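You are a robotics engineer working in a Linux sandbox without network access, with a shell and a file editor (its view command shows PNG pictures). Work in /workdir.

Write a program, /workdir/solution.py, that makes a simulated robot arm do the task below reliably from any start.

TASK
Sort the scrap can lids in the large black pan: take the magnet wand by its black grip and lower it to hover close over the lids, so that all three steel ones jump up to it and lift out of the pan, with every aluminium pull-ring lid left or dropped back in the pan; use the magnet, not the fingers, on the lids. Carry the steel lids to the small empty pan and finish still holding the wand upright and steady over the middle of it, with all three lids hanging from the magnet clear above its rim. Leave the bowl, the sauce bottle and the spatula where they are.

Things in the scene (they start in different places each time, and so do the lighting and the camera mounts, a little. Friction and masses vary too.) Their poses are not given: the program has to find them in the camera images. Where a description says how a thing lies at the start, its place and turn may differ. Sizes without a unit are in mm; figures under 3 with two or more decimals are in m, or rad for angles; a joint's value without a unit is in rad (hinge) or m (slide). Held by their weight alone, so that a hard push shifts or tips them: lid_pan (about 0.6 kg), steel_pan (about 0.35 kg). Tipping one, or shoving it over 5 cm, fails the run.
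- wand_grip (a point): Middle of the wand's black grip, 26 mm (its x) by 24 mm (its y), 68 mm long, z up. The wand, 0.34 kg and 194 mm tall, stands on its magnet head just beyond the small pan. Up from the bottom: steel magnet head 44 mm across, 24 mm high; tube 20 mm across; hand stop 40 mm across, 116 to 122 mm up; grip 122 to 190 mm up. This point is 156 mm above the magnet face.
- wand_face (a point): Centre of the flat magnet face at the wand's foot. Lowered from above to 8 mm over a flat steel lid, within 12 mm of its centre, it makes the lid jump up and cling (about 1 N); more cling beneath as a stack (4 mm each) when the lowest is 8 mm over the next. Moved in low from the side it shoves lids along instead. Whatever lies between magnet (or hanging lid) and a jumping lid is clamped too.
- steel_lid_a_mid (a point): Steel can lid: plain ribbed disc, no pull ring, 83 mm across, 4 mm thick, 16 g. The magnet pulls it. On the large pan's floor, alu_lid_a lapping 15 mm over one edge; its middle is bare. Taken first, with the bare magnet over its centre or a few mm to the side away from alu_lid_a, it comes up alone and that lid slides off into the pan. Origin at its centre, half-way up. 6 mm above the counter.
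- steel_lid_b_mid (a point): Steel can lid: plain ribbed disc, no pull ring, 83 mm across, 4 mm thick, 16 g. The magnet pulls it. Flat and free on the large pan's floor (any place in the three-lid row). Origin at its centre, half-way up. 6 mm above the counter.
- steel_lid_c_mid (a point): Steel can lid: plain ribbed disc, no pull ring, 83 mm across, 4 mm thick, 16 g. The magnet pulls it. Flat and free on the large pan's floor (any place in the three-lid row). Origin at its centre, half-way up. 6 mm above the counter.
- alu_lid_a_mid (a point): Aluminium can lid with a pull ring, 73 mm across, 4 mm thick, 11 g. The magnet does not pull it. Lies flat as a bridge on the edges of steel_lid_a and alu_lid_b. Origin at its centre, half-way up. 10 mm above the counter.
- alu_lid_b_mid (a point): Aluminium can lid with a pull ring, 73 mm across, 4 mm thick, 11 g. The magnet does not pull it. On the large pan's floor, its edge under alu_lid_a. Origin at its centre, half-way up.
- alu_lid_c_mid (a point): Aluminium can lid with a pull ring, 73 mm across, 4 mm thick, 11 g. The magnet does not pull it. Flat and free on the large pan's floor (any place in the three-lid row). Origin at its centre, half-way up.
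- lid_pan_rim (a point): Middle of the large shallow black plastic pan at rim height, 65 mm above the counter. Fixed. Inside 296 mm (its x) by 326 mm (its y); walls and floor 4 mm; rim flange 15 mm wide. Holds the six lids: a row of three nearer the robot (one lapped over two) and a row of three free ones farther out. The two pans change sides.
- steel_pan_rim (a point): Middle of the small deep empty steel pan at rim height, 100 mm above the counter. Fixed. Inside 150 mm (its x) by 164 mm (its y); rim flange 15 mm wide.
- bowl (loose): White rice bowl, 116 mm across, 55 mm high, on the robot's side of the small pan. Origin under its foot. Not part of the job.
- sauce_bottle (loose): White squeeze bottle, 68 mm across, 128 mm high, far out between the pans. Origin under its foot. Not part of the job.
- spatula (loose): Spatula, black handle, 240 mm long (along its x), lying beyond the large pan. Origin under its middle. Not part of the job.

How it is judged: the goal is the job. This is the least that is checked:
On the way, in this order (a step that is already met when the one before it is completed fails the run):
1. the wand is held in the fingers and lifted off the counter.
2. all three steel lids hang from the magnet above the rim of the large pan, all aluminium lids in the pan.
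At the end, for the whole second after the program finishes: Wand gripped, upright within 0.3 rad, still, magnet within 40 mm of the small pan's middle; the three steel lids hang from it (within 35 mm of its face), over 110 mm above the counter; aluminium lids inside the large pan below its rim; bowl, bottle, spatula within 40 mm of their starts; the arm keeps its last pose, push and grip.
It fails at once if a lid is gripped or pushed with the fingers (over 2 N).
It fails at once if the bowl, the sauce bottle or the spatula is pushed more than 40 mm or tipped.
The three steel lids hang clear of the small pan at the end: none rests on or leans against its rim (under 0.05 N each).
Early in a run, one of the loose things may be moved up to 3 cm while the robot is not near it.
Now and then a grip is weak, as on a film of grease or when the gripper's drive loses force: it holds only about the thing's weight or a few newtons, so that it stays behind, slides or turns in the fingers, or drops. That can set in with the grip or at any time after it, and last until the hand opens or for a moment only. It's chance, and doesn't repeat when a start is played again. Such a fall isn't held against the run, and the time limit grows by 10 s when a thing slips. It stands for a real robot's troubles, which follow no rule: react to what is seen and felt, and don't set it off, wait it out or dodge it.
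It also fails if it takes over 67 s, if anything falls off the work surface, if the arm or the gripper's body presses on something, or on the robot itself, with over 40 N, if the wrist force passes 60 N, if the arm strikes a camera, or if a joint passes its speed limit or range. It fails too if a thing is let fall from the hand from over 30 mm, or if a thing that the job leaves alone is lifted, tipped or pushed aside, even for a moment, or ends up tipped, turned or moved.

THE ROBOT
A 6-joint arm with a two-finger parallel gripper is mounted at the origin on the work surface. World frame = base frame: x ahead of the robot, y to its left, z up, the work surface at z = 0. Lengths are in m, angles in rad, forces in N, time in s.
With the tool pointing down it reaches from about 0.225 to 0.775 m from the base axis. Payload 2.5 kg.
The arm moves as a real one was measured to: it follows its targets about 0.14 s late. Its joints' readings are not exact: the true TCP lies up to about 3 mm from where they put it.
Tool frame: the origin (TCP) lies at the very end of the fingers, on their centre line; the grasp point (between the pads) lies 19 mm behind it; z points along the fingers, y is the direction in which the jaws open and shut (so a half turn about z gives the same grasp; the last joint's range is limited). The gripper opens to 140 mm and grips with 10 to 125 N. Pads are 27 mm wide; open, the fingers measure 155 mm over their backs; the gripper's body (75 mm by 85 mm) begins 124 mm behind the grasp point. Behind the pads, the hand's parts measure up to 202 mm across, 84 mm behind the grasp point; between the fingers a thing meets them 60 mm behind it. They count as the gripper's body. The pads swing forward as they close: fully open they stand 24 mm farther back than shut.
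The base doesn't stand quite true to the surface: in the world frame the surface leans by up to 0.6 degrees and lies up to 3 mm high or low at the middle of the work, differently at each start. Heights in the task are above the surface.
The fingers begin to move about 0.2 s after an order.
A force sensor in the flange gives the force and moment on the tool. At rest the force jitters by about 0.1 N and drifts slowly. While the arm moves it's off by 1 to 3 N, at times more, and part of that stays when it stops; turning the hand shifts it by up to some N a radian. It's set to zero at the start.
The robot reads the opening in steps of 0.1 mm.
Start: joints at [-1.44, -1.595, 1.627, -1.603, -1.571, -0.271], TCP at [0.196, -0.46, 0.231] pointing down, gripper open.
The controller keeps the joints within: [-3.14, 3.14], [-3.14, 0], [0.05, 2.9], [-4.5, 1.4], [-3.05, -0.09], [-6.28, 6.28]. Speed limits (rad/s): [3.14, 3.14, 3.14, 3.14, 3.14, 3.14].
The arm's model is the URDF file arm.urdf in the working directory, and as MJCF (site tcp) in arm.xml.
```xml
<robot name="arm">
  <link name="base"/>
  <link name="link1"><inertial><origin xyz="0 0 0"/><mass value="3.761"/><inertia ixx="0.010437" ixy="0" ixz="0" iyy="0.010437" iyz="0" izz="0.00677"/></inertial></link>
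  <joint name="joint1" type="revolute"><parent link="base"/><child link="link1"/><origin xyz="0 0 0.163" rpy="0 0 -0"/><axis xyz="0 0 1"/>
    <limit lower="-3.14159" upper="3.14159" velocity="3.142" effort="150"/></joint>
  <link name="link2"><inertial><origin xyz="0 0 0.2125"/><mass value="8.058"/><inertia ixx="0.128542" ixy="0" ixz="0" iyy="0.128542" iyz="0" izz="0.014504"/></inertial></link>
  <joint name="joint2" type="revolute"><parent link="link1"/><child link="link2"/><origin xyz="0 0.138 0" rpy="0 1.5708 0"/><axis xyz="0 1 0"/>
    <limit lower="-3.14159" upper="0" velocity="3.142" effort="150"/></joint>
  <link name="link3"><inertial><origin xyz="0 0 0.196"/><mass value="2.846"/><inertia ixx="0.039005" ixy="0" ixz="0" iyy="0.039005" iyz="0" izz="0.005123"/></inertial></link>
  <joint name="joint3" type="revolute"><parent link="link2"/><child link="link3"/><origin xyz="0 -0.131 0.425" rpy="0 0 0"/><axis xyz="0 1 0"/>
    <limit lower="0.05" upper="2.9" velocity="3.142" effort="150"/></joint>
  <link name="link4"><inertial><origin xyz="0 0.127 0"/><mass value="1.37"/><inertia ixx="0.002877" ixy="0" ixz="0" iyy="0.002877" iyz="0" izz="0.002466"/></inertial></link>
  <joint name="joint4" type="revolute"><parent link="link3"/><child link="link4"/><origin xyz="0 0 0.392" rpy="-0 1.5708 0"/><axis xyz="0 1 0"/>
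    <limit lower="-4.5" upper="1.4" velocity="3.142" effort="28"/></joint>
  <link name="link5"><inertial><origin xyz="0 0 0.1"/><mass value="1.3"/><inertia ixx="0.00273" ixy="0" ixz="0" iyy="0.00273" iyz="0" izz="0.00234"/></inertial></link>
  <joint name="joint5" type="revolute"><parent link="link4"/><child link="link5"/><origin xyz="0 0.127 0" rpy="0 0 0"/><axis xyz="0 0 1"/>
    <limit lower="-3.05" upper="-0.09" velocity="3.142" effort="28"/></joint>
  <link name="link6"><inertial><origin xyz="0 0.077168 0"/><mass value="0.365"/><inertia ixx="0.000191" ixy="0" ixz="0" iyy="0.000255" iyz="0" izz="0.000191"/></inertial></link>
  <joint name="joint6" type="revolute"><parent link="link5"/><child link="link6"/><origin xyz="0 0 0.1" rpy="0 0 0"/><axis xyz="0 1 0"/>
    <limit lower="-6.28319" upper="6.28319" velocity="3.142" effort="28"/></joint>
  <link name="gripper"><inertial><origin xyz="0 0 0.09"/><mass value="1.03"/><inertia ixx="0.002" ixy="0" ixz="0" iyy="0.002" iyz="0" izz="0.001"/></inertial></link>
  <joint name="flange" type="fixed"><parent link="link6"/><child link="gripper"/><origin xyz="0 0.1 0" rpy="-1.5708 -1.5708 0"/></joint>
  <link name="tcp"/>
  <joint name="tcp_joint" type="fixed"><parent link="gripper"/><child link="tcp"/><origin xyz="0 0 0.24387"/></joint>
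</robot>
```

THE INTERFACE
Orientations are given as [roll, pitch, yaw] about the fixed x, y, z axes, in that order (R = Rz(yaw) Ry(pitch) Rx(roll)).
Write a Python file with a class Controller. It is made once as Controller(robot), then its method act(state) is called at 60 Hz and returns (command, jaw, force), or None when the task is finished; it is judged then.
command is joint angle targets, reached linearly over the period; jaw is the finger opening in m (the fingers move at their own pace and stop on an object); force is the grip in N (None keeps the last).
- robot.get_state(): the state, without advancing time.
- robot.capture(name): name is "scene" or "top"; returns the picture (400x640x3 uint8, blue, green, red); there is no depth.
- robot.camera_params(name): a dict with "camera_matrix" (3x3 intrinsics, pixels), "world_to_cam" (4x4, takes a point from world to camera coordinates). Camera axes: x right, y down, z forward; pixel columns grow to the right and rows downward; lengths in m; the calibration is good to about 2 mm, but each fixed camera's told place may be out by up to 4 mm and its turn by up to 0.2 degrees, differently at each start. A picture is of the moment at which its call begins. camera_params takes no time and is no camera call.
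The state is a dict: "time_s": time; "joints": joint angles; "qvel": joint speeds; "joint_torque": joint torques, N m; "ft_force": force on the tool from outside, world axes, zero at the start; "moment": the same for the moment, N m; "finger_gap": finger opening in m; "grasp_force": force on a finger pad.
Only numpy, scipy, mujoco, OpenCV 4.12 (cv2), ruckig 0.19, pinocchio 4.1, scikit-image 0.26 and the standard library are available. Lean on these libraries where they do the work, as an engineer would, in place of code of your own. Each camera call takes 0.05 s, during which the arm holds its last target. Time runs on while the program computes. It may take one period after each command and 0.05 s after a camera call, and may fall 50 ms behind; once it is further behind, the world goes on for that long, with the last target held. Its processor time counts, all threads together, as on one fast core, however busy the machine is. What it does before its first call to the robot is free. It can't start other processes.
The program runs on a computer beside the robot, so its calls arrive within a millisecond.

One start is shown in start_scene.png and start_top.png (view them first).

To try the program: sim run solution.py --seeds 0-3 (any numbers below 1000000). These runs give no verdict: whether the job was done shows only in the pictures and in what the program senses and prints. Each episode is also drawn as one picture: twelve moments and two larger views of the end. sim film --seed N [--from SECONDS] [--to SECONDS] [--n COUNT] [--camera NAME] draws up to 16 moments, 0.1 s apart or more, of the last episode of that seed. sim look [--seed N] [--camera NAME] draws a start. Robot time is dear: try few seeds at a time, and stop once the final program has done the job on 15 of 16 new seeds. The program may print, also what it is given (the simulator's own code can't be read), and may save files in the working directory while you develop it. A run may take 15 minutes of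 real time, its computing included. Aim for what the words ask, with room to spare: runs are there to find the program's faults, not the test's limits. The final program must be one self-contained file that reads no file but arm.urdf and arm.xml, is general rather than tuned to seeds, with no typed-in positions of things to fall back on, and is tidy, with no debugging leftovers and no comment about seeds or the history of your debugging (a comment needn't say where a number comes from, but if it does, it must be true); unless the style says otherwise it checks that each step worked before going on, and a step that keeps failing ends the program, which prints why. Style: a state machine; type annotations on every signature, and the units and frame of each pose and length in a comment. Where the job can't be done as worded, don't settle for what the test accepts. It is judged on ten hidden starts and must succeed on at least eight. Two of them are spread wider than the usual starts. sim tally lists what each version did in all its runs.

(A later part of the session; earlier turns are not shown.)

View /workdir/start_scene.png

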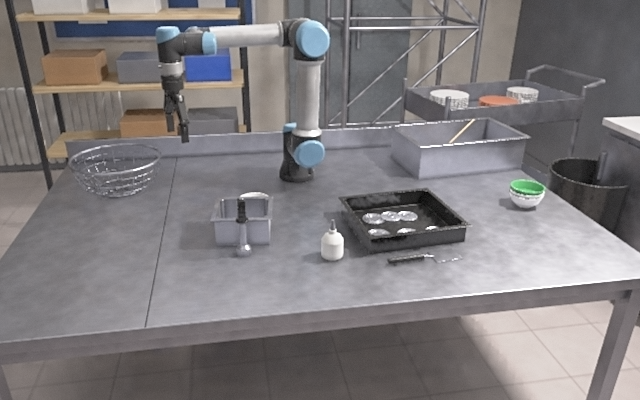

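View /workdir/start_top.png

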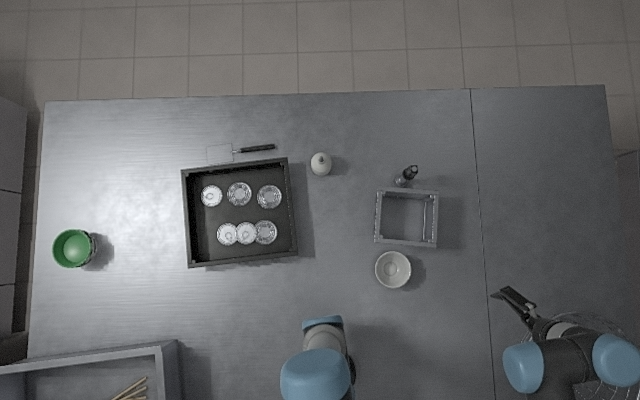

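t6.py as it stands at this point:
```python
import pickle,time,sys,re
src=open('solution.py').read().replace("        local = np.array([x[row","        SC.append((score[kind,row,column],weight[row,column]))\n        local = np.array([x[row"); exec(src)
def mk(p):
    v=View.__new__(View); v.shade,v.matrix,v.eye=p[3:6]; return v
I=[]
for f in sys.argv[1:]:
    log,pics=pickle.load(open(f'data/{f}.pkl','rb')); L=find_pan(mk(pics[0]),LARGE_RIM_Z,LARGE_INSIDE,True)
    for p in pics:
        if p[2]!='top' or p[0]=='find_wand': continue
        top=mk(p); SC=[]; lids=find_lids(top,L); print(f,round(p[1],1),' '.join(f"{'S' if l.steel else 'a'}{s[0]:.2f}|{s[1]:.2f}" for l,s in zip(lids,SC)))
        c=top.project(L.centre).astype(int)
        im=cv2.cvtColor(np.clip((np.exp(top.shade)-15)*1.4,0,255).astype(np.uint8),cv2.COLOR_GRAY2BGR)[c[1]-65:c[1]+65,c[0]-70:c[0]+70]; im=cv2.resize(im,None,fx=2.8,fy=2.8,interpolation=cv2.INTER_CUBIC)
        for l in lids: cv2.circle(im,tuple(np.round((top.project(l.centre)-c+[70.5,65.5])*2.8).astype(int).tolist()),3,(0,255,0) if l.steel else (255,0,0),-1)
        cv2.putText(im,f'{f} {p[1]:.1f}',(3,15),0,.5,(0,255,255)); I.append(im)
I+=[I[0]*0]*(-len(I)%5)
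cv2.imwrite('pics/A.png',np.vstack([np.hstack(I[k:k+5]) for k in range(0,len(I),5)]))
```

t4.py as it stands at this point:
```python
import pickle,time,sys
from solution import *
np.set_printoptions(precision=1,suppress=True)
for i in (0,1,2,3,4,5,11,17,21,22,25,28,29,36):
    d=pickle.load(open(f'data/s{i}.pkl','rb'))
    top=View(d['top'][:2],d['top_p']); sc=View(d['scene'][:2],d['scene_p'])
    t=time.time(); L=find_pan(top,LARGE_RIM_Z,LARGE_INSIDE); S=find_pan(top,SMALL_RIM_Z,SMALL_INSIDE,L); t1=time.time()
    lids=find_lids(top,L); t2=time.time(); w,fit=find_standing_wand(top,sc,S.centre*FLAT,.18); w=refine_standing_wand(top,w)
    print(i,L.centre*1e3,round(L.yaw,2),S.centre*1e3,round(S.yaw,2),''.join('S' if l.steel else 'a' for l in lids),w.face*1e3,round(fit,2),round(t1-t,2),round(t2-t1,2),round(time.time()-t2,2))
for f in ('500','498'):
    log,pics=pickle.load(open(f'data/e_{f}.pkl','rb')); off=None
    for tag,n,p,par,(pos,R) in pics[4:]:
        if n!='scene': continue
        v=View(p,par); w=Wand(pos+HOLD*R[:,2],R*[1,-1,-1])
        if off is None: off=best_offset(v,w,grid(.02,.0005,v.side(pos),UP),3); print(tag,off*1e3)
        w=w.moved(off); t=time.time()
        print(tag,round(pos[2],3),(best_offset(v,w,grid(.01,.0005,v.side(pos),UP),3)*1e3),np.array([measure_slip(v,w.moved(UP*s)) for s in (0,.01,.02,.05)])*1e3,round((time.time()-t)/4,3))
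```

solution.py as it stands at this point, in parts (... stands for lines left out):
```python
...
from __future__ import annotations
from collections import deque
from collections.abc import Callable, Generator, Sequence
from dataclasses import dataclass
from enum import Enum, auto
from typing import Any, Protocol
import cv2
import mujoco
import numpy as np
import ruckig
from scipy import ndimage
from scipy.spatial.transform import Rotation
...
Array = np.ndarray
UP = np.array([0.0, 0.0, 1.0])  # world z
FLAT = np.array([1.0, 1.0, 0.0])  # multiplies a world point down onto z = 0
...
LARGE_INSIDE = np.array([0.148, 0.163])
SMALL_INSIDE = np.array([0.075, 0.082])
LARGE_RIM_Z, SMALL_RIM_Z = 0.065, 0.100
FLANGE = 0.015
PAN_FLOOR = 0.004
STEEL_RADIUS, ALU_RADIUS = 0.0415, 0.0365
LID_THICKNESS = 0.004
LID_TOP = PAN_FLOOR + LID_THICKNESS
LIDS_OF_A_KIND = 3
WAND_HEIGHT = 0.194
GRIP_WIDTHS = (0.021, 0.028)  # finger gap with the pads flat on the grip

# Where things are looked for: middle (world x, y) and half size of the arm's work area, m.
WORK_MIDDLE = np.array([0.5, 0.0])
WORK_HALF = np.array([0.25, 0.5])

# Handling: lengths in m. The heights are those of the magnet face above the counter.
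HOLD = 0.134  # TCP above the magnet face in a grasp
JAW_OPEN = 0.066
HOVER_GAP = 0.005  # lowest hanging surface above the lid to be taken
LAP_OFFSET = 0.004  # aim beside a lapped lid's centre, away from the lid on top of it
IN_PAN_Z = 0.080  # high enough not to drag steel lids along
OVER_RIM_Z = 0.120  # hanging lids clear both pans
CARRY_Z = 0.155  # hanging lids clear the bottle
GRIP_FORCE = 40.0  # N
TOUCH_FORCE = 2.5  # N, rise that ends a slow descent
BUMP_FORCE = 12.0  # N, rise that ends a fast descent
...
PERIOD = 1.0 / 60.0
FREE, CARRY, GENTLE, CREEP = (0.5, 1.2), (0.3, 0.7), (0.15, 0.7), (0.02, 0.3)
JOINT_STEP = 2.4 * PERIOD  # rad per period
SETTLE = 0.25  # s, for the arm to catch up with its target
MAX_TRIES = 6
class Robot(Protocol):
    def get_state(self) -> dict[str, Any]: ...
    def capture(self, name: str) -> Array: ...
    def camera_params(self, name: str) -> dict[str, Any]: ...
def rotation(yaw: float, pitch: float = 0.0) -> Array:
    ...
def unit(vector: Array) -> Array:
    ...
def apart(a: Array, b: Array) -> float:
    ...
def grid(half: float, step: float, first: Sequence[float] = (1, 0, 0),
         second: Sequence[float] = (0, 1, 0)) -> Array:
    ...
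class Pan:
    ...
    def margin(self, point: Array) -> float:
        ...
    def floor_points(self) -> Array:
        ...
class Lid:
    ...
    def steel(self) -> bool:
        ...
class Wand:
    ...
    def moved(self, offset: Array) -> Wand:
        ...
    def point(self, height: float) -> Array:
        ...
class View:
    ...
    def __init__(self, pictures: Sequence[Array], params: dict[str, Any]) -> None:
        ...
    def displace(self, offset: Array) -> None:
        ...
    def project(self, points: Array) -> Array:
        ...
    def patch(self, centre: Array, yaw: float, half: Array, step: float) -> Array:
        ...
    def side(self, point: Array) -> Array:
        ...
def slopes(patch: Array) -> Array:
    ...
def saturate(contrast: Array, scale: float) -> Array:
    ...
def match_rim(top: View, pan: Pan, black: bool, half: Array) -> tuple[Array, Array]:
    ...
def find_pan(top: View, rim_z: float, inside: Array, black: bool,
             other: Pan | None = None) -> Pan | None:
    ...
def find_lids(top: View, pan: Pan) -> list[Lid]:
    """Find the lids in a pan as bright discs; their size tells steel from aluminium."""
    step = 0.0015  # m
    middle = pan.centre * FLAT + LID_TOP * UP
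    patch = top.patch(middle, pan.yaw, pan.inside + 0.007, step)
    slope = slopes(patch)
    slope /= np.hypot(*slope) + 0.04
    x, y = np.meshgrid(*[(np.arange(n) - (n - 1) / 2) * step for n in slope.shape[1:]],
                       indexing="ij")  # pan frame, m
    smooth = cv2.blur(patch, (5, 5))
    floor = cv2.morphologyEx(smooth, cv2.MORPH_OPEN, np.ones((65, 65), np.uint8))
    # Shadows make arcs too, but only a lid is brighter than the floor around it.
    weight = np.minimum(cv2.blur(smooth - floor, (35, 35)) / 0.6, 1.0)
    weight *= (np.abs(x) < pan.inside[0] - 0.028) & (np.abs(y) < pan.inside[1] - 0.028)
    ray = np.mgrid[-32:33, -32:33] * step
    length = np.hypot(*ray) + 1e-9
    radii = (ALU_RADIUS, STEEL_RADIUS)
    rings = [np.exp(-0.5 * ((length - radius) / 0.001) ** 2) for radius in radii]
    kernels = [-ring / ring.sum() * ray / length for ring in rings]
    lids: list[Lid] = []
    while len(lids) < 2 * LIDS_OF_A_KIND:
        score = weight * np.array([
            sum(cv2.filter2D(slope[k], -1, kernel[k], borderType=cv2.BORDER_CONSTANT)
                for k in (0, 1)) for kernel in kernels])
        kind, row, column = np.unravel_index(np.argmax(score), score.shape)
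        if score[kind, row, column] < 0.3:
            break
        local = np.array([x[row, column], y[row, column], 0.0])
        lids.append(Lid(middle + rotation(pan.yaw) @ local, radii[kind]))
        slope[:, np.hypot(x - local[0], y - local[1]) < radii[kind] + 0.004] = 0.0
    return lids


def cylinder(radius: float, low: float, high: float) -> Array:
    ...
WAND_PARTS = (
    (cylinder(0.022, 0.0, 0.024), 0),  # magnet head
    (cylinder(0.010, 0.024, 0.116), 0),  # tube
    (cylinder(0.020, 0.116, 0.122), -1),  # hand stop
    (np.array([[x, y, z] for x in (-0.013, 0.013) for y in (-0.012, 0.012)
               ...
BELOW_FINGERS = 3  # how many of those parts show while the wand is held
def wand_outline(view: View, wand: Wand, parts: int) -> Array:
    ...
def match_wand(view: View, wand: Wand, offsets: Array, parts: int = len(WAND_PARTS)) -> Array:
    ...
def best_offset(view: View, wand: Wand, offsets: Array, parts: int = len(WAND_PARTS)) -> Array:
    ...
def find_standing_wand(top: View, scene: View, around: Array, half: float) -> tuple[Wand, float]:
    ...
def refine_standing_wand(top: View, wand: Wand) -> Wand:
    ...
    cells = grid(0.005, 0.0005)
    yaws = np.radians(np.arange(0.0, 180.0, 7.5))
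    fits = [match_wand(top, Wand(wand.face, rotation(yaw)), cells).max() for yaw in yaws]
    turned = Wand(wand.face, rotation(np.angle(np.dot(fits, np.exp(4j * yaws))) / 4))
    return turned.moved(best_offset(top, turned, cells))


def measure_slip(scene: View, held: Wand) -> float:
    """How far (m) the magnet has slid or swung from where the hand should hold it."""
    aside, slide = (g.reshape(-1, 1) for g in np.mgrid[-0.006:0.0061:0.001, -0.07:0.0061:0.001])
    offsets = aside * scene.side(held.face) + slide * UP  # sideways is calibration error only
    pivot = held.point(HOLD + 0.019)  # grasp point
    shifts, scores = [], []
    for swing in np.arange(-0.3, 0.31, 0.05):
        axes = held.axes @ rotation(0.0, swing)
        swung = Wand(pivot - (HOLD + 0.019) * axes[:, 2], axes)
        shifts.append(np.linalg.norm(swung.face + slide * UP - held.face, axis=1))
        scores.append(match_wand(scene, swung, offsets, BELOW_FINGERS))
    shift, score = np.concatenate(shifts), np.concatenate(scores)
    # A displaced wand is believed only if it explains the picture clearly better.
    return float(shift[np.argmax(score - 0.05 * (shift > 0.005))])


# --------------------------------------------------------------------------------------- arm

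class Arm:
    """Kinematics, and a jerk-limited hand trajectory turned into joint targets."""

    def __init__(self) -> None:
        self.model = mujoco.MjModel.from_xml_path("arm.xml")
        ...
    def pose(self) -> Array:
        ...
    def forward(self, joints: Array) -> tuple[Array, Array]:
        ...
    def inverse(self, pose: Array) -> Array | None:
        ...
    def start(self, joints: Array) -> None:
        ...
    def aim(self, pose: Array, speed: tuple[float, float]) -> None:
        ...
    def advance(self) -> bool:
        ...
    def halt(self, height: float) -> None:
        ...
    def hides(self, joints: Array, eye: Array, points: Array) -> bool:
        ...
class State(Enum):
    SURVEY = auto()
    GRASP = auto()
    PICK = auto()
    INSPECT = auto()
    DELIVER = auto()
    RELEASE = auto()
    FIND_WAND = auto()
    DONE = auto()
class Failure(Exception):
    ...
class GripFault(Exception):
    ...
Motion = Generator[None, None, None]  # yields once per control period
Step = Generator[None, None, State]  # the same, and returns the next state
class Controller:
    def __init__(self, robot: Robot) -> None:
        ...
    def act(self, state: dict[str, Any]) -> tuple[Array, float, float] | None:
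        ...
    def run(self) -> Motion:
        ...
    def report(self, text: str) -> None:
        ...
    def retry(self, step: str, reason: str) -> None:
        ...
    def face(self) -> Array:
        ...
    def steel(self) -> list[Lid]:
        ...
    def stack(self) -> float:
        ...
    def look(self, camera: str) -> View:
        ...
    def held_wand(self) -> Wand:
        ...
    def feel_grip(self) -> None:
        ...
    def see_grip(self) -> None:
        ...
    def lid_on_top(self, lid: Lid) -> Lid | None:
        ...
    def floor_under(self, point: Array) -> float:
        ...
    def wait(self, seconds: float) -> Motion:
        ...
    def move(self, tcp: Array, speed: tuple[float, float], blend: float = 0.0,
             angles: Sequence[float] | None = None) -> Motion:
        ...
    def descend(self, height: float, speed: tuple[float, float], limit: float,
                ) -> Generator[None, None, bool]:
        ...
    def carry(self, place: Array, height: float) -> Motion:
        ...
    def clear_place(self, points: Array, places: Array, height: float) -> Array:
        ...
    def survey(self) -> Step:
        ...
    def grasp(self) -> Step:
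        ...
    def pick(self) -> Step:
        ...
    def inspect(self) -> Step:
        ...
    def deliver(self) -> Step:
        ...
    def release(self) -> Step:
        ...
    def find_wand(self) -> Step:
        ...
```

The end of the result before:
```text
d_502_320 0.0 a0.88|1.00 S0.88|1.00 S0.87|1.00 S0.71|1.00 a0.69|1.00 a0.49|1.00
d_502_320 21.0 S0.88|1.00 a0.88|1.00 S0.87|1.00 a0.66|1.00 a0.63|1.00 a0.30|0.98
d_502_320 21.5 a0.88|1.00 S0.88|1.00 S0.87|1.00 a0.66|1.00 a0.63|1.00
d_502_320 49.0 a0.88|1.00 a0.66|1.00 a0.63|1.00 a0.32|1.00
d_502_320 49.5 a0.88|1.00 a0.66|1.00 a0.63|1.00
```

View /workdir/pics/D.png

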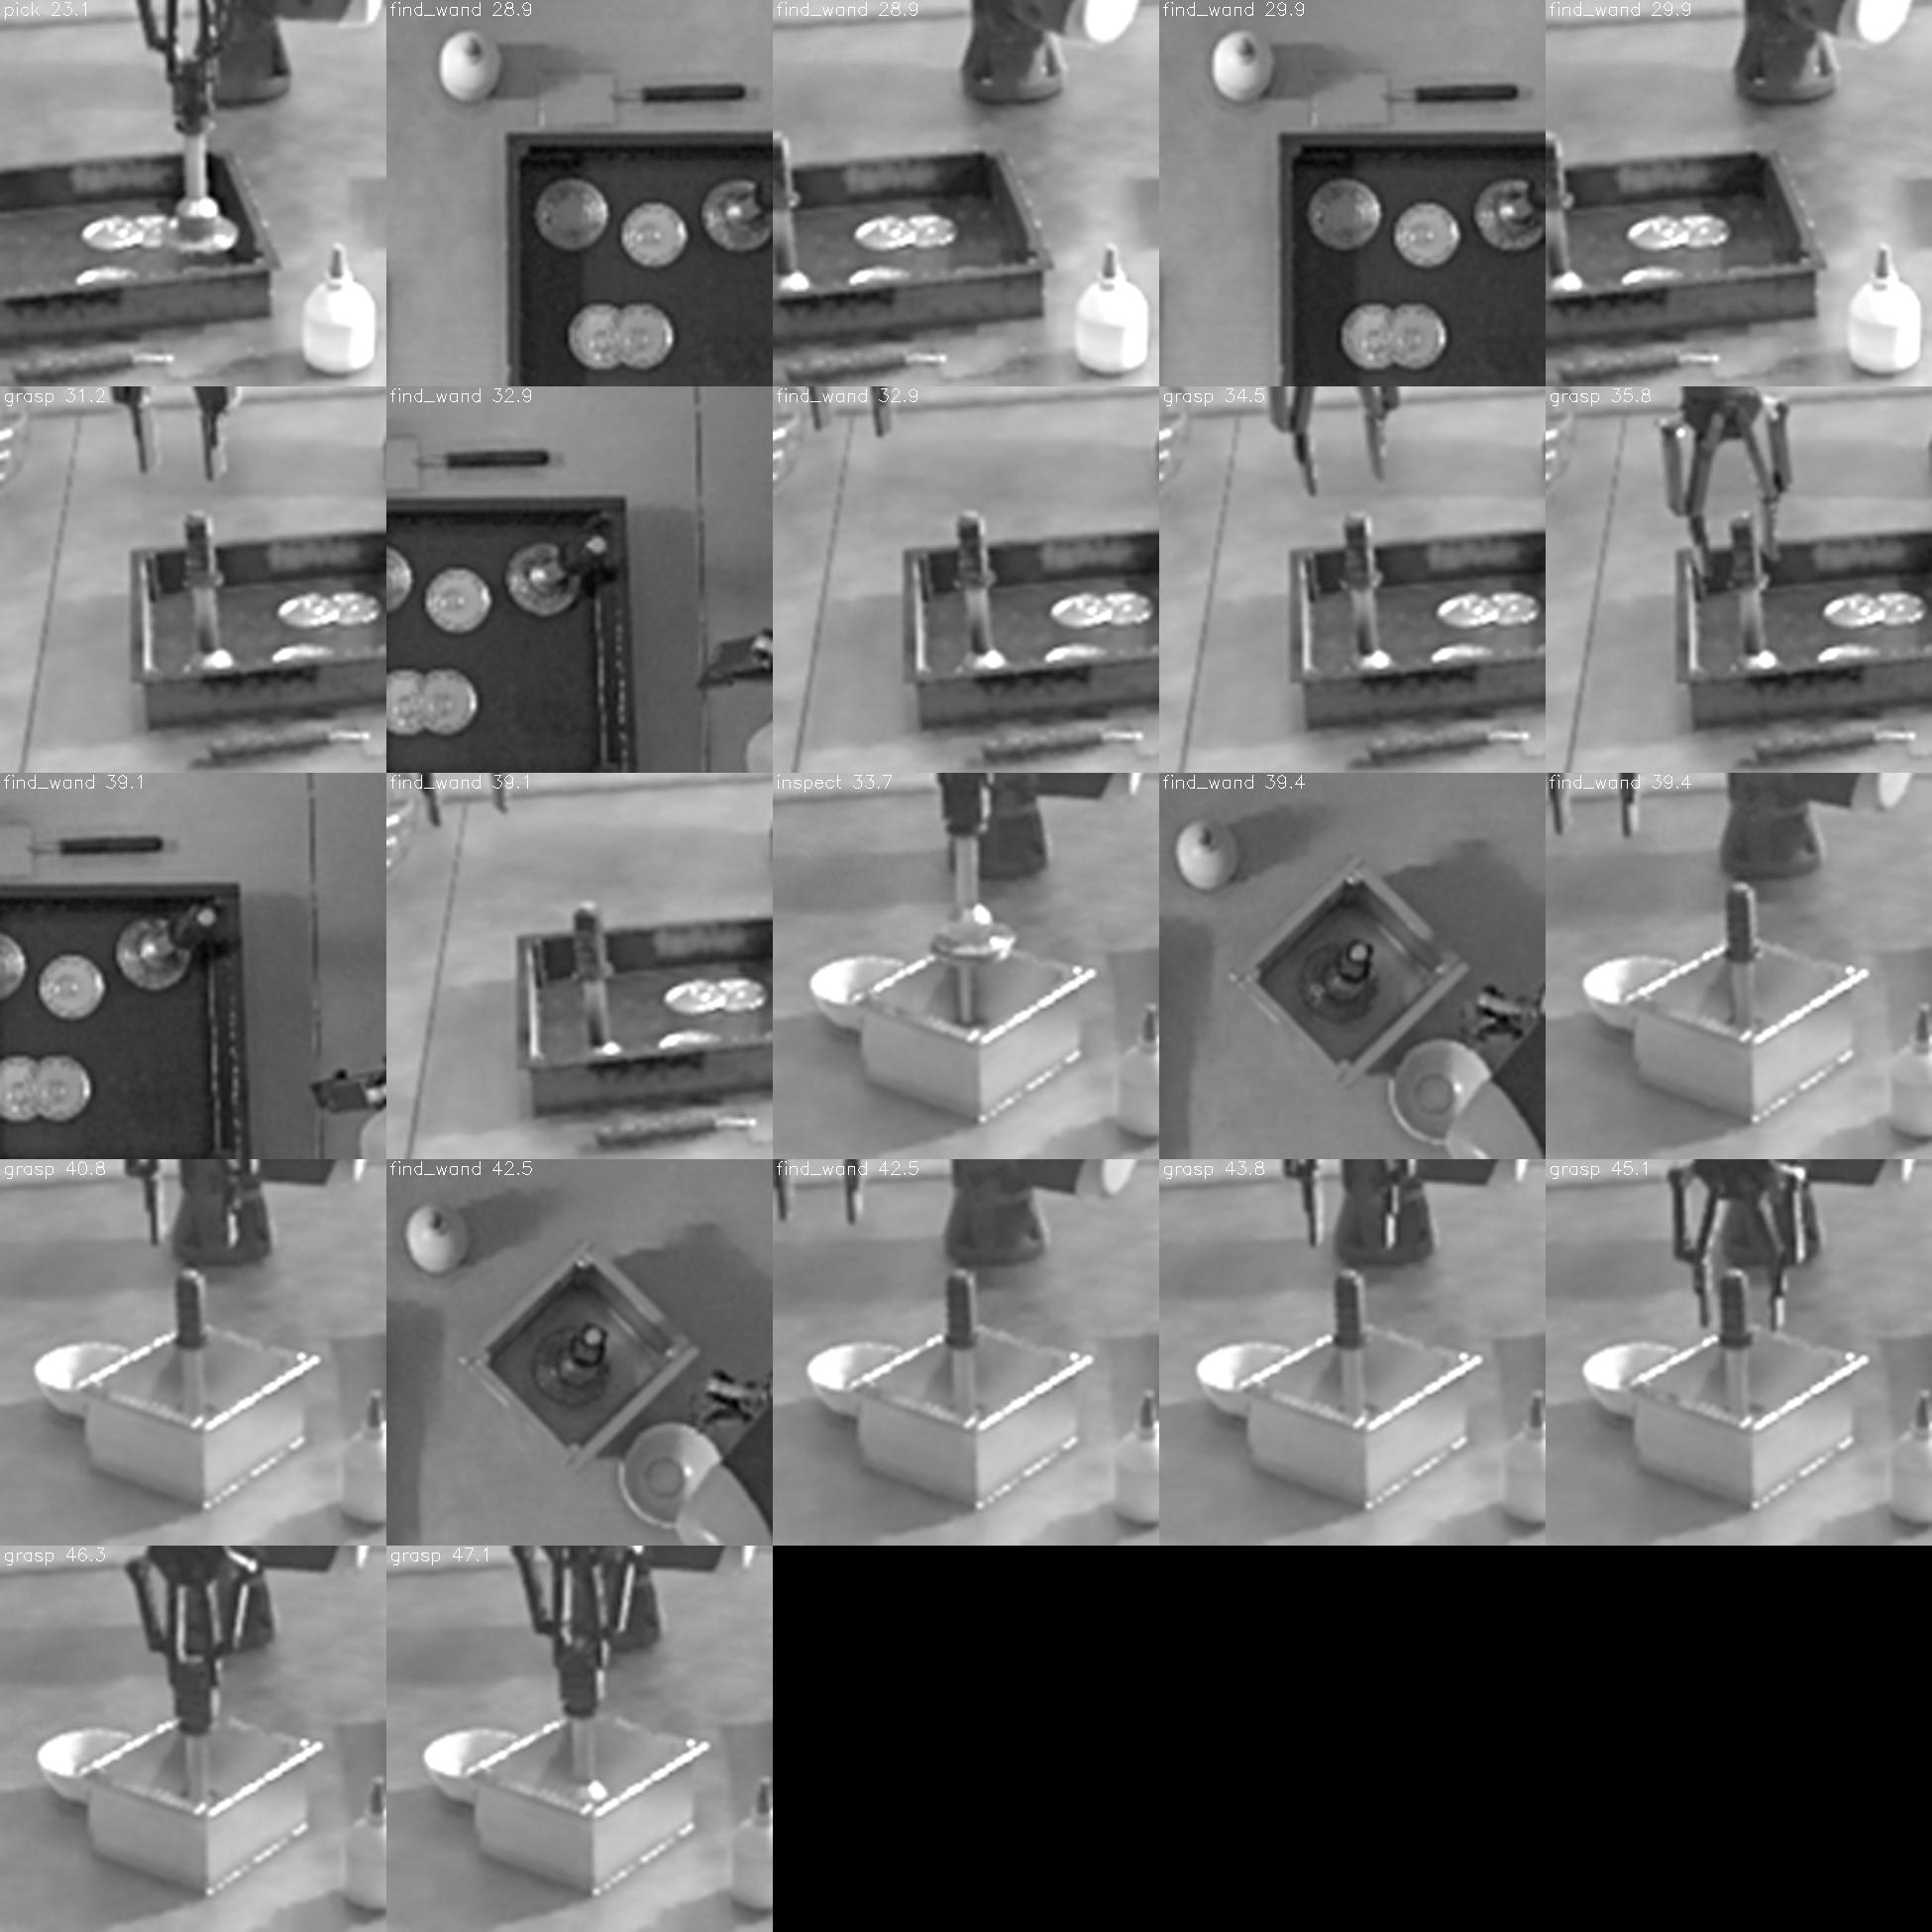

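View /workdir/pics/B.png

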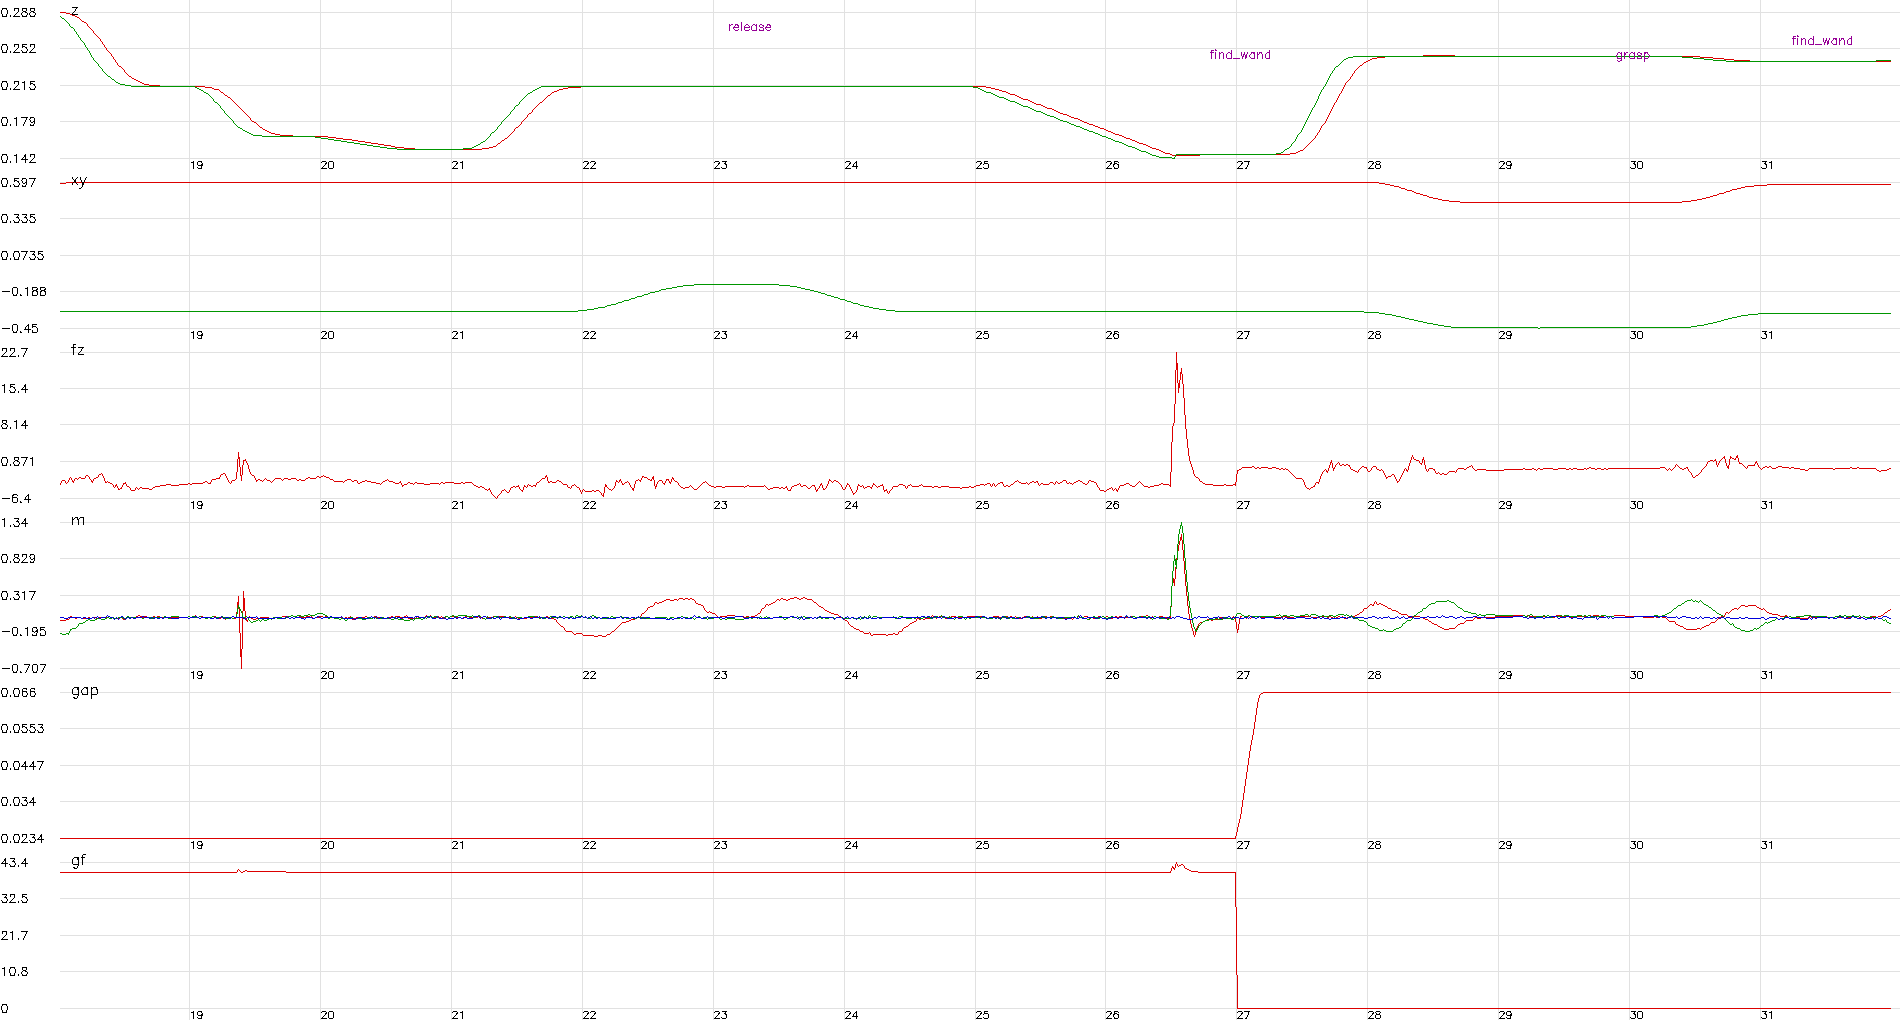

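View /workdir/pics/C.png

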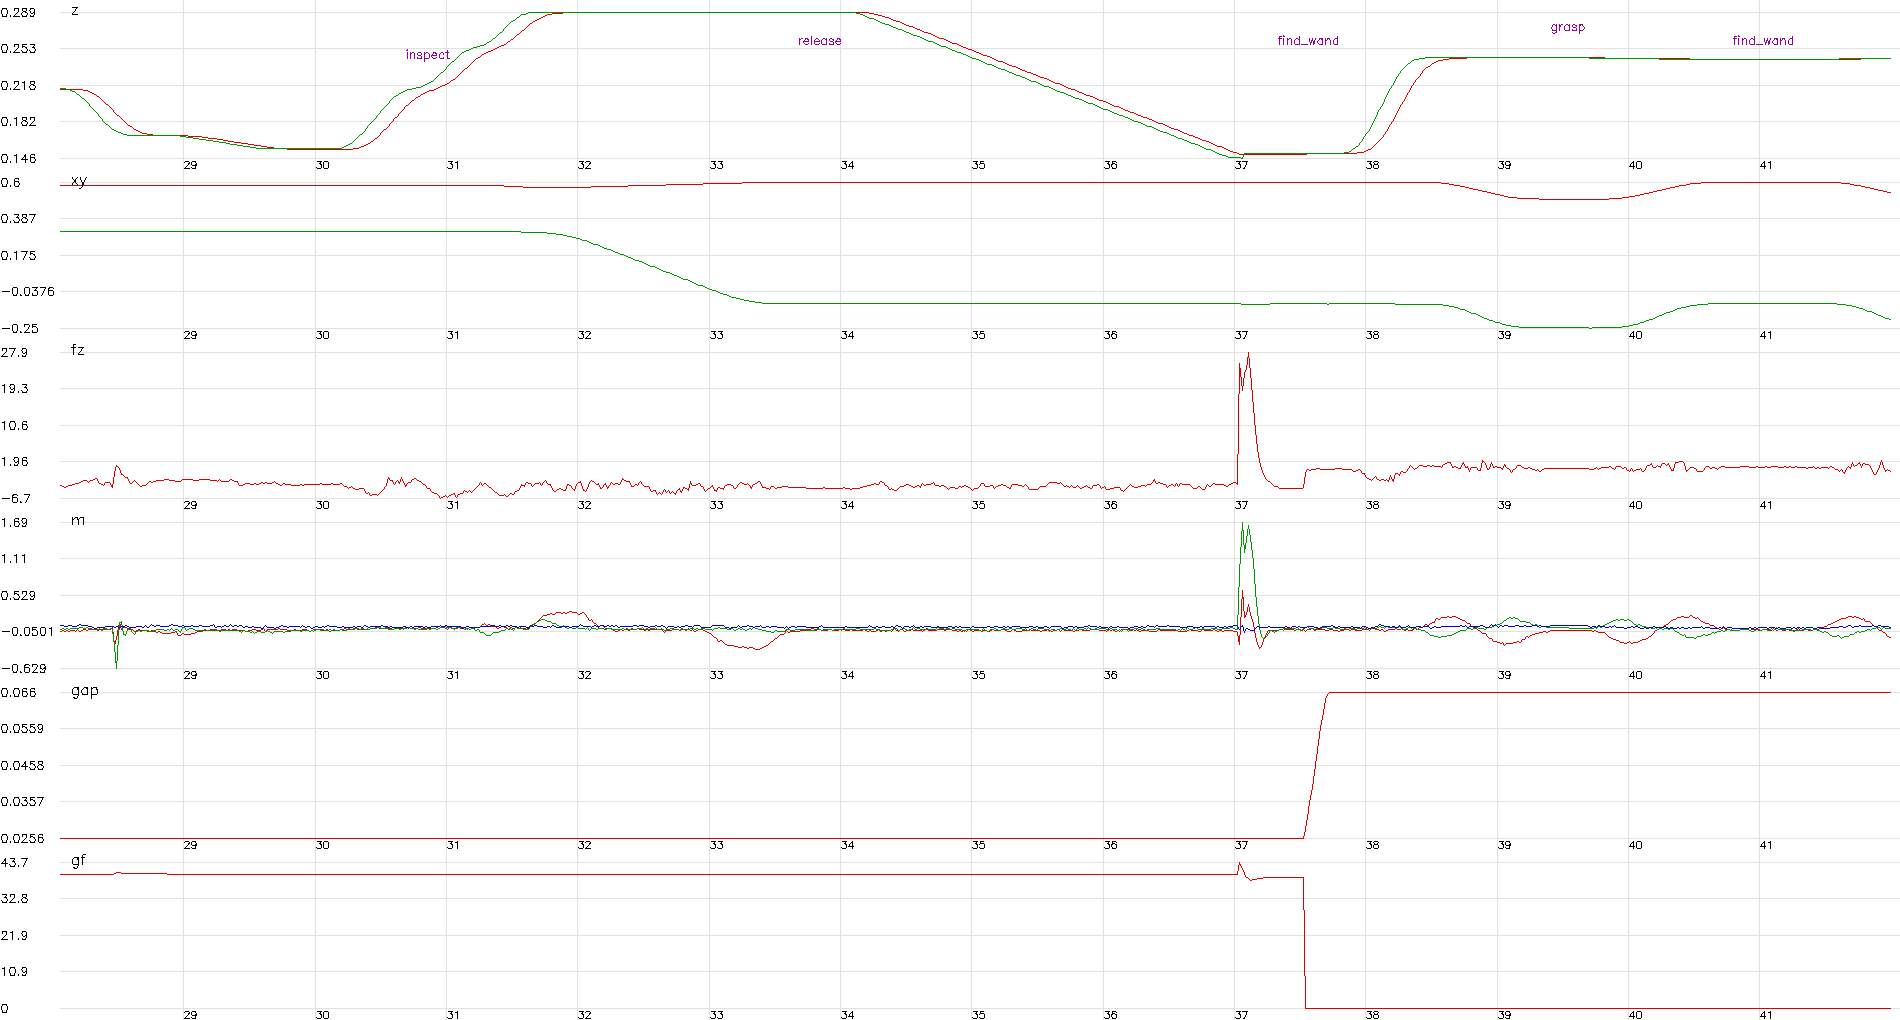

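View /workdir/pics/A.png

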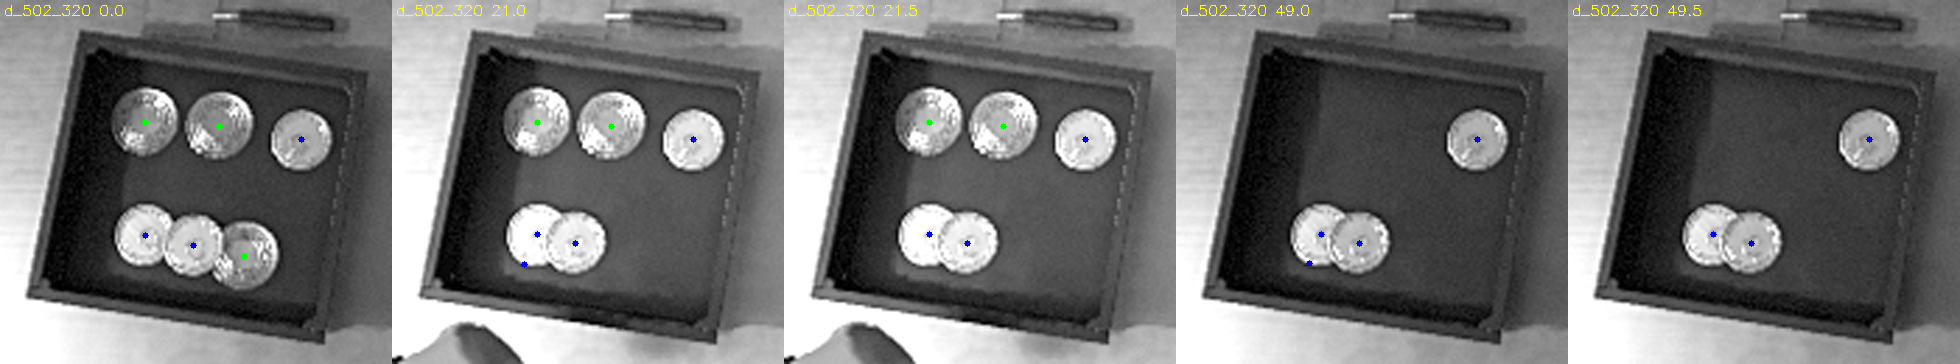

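```bash
cd /workdir; python - <<'E'
s=open('solution.py').read()
a=s.index('def measure_slip('); b=s.index('# --------------------------------------------------------------------------------------- arm')
s=s[:a]+'''def measure_slide(scene: View, held: Wand) -> float:
    """How far (m) below its place in `held` the black hand stop gives way to the steel tube."""
    step = 0.001  # m
    drops = np.arange(-0.04, 0.095, step)
    axis = held.point(0.116 - 0.008) - drops[:, None] * UP  # the stop hides 8 mm of the tube
    across = np.arange(-0.005, 0.0051, 0.0025)[:, None, None] * scene.side(held.face)
    pixels = scene.project(axis + across)
    shade = ndimage.map_coordinates(scene.shade, [pixels[..., 1], pixels[..., 0]], order=1).mean(0)
    rise = sum(ndimage.gaussian_filter1d(shade, width / step, order=1) * width / step
               for width in (0.004, 0.012))
    possible = (drops > -0.015) & (drops < 0.065)
    return float(drops[possible][np.argmax(rise[possible])])


'''+s[b:]
s=s.replace("weight = np.minimum(cv2.blur(smooth - floor, (35, 35)) / 0.6, 1.0)","weight = cv2.blur(np.minimum((smooth - floor) / 0.55, 1.0), (35, 35))")
s=s.replace("""        kind, row, column =""","""        for kind, radius in enumerate(radii):
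            score[kind] *= sum(lid.radius == radius for lid in lids) < LIDS_OF_A_KIND
        kind, row, column =""")
s=s.replace("GRIP_WIDTHS = (0.021, 0.028)  # finger gap with the pads flat on the grip","GRIP_WIDTHS = (0.021, 0.031)  # finger gap with the pads about flat on the grip")
open('solution.py','w').write(s)
E
cat > t7.py <<'E'
import pickle,glob,sys
from solution import *
def mk(p):
    v=View.__new__(View); v.shade,v.matrix,v.eye=p[3:6]; return v
arm=Arm()
for f in sorted(glob.glob('data/d_*')):
    log,pics=pickle.load(open(f,'rb')); T=np.array([l[1]['time_s'] for l in log]); out=[]
    for p in pics:
        st=log[np.argmin(abs(T-p[1]))][1]
        if p[2]!='scene' or st['grasp_force']<5: continue
        tcp,R=arm.forward(p[6]); w=Wand(tcp+HOLD*R[:,2],R*[1,-1,-1]); v=mk(p)
        if tcp[2]<.153 and p[0]=='grasp': w0=best_offset(v,w,grid(.012,.0005,v.side(tcp),UP),3); out.append('|')
        out.append('%.0f/%.0f'%tuple(measure_slide(v,w.moved(w0+s*UP))*1e3 for s in (0,.04)))
    print(f,*out)
for f in ('500','498'):
    log,pics=pickle.load(open(f'data/e_{f}.pkl','rb')); off=None; out=[]
    for tag,n,p,par,(pos,R) in pics[4:]:
        if n!='scene': continue
        v=View(p,par); w=Wand(pos+HOLD*R[:,2],R*[1,-1,-1])
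        if off is None: off=best_offset(v,w,grid(.02,.0005,v.side(pos),UP),3)
        out.append('%.0f/%.0f'%tuple(measure_slide(v,w.moved(off+s*UP))*1e3 for s in (0,.04)))
    print(*out)
E
python t7.py; python t5.py | awk '{print $(NF-2),$(NF-1),$NF}' | sort -k3 | head -5; python t6.py d_502_320 d_462_289 d_512_231
```

```text
data/d_437_262.pkl | 1/41 0/40 -4/36 -6/34 -3/37 -3/37 -3/37 -3/37
data/d_462_289.pkl | 1/41 2/42 -2/38 -4/36 -3/37 -3/37 -2/38 -2/38 0/40 -2/38 -1/39 -2/38 0/40 0/40
data/d_495_312.pkl | 2/42 2/42 -2/38 -8/32 -2/38 -3/37 0/40 0/40
data/d_502_320.pkl | 5/45 4/44 0/40 -1/39 -2/38 2/42 2/42 2/42 | 1/41 1/41 0/40 0/40 0/40
data/d_504_129.pkl | 6/46 5/45 3/43 1/41 3/43 3/43 4/44 4/44 4/44
data/d_512_231.pkl | 2/42 | 3/43 | 2/42 2/42 -1/39 -3/37 -3/37 -3/37 -3/37
data/d_519_239.pkl | -1/39 -1/39 -2/38 -8/32 -1/39 -1/39
3/43 4/44 -2/38 -1/39 -1/39 1/41 -4/36 0/40 2/42 0/40 1/41 0/40
2/42 1/41 -2/38 -3/37 -2/38 1/41 3/43 -2/38 2/42 1/41 -2/38 -1/39 1/41 -2/38 2/42 0/40 -3/37 -1/39 -2/38 0/40 -1/39 -1/39 1/41 1/41 0/40 0/40 -3/37 1/41 0/40 0/40 1/41 0/40
aSSaSa 0.61 0.91
aSSaaS 0.49 0.91
aSSaaS 0.51 0.91
aSaSSa 0.61 0.91
aSSaaS 0.60 0.95
d_502_320 0.0 a0.88|1.00 S0.88|1.00 S0.87|1.00 S0.71|1.00 a0.69|1.00 a0.49|1.00
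d_502_320 21.0 S0.88|1.00 a0.88|1.00 S0.87|1.00 a0.66|1.00 a0.63|1.00
d_502_320 21.5 a0.88|1.00 S0.88|1.00 S0.87|1.00 a0.66|1.00 a0.63|1.00
d_502_320 49.0 a0.88|1.00 a0.66|1.00 a0.63|1.00
d_502_320 49.5 a0.88|1.00 a0.66|1.00 a0.63|1.00
d_462_289 0.0 a0.86|1.00 S0.80|0.94 S0.72|0.91 a0.71|1.00 a0.57|1.00 S0.50|0.94
d_462_289 15.6 a0.85|1.00 a0.83|1.00 S0.77|0.91 S0.70|0.90 a0.64|1.00
d_462_289 16.1 a0.85|1.00 a0.82|1.00 S0.78|0.92 S0.70|0.90 a0.64|1.00
d_462_289 31.9 a0.86|1.00 a0.82|1.00 a0.64|1.00
d_462_289 41.9 a0.86|1.00 a0.81|1.00 a0.64|1.00
d_462_289 51.8 a0.86|1.00 a0.82|1.00 a0.64|1.00
d_462_289 52.2 a0.86|1.00 a0.82|1.00 a0.64|1.00
d_512_231 0.0 S0.89|1.00 S0.88|1.00 a0.85|1.00 a0.76|1.00 S0.73|1.00 a0.49|1.00
d_512_231 29.7 S0.89|1.00 S0.88|1.00 a0.88|1.00 a0.85|1.00 a0.66|1.00
d_512_231 30.3 S0.89|1.00 S0.88|1.00 a0.87|1.00 a0.86|1.00 a0.66|1.00
d_512_231 30.8 S0.89|1.00 S0.88|1.00 a0.87|1.00 a0.85|1.00 a0.65|1.00
d_512_231 31.3 S0.89|1.00 a0.87|1.00 S0.87|1.00 a0.85|1.00 a0.65|1.00
```

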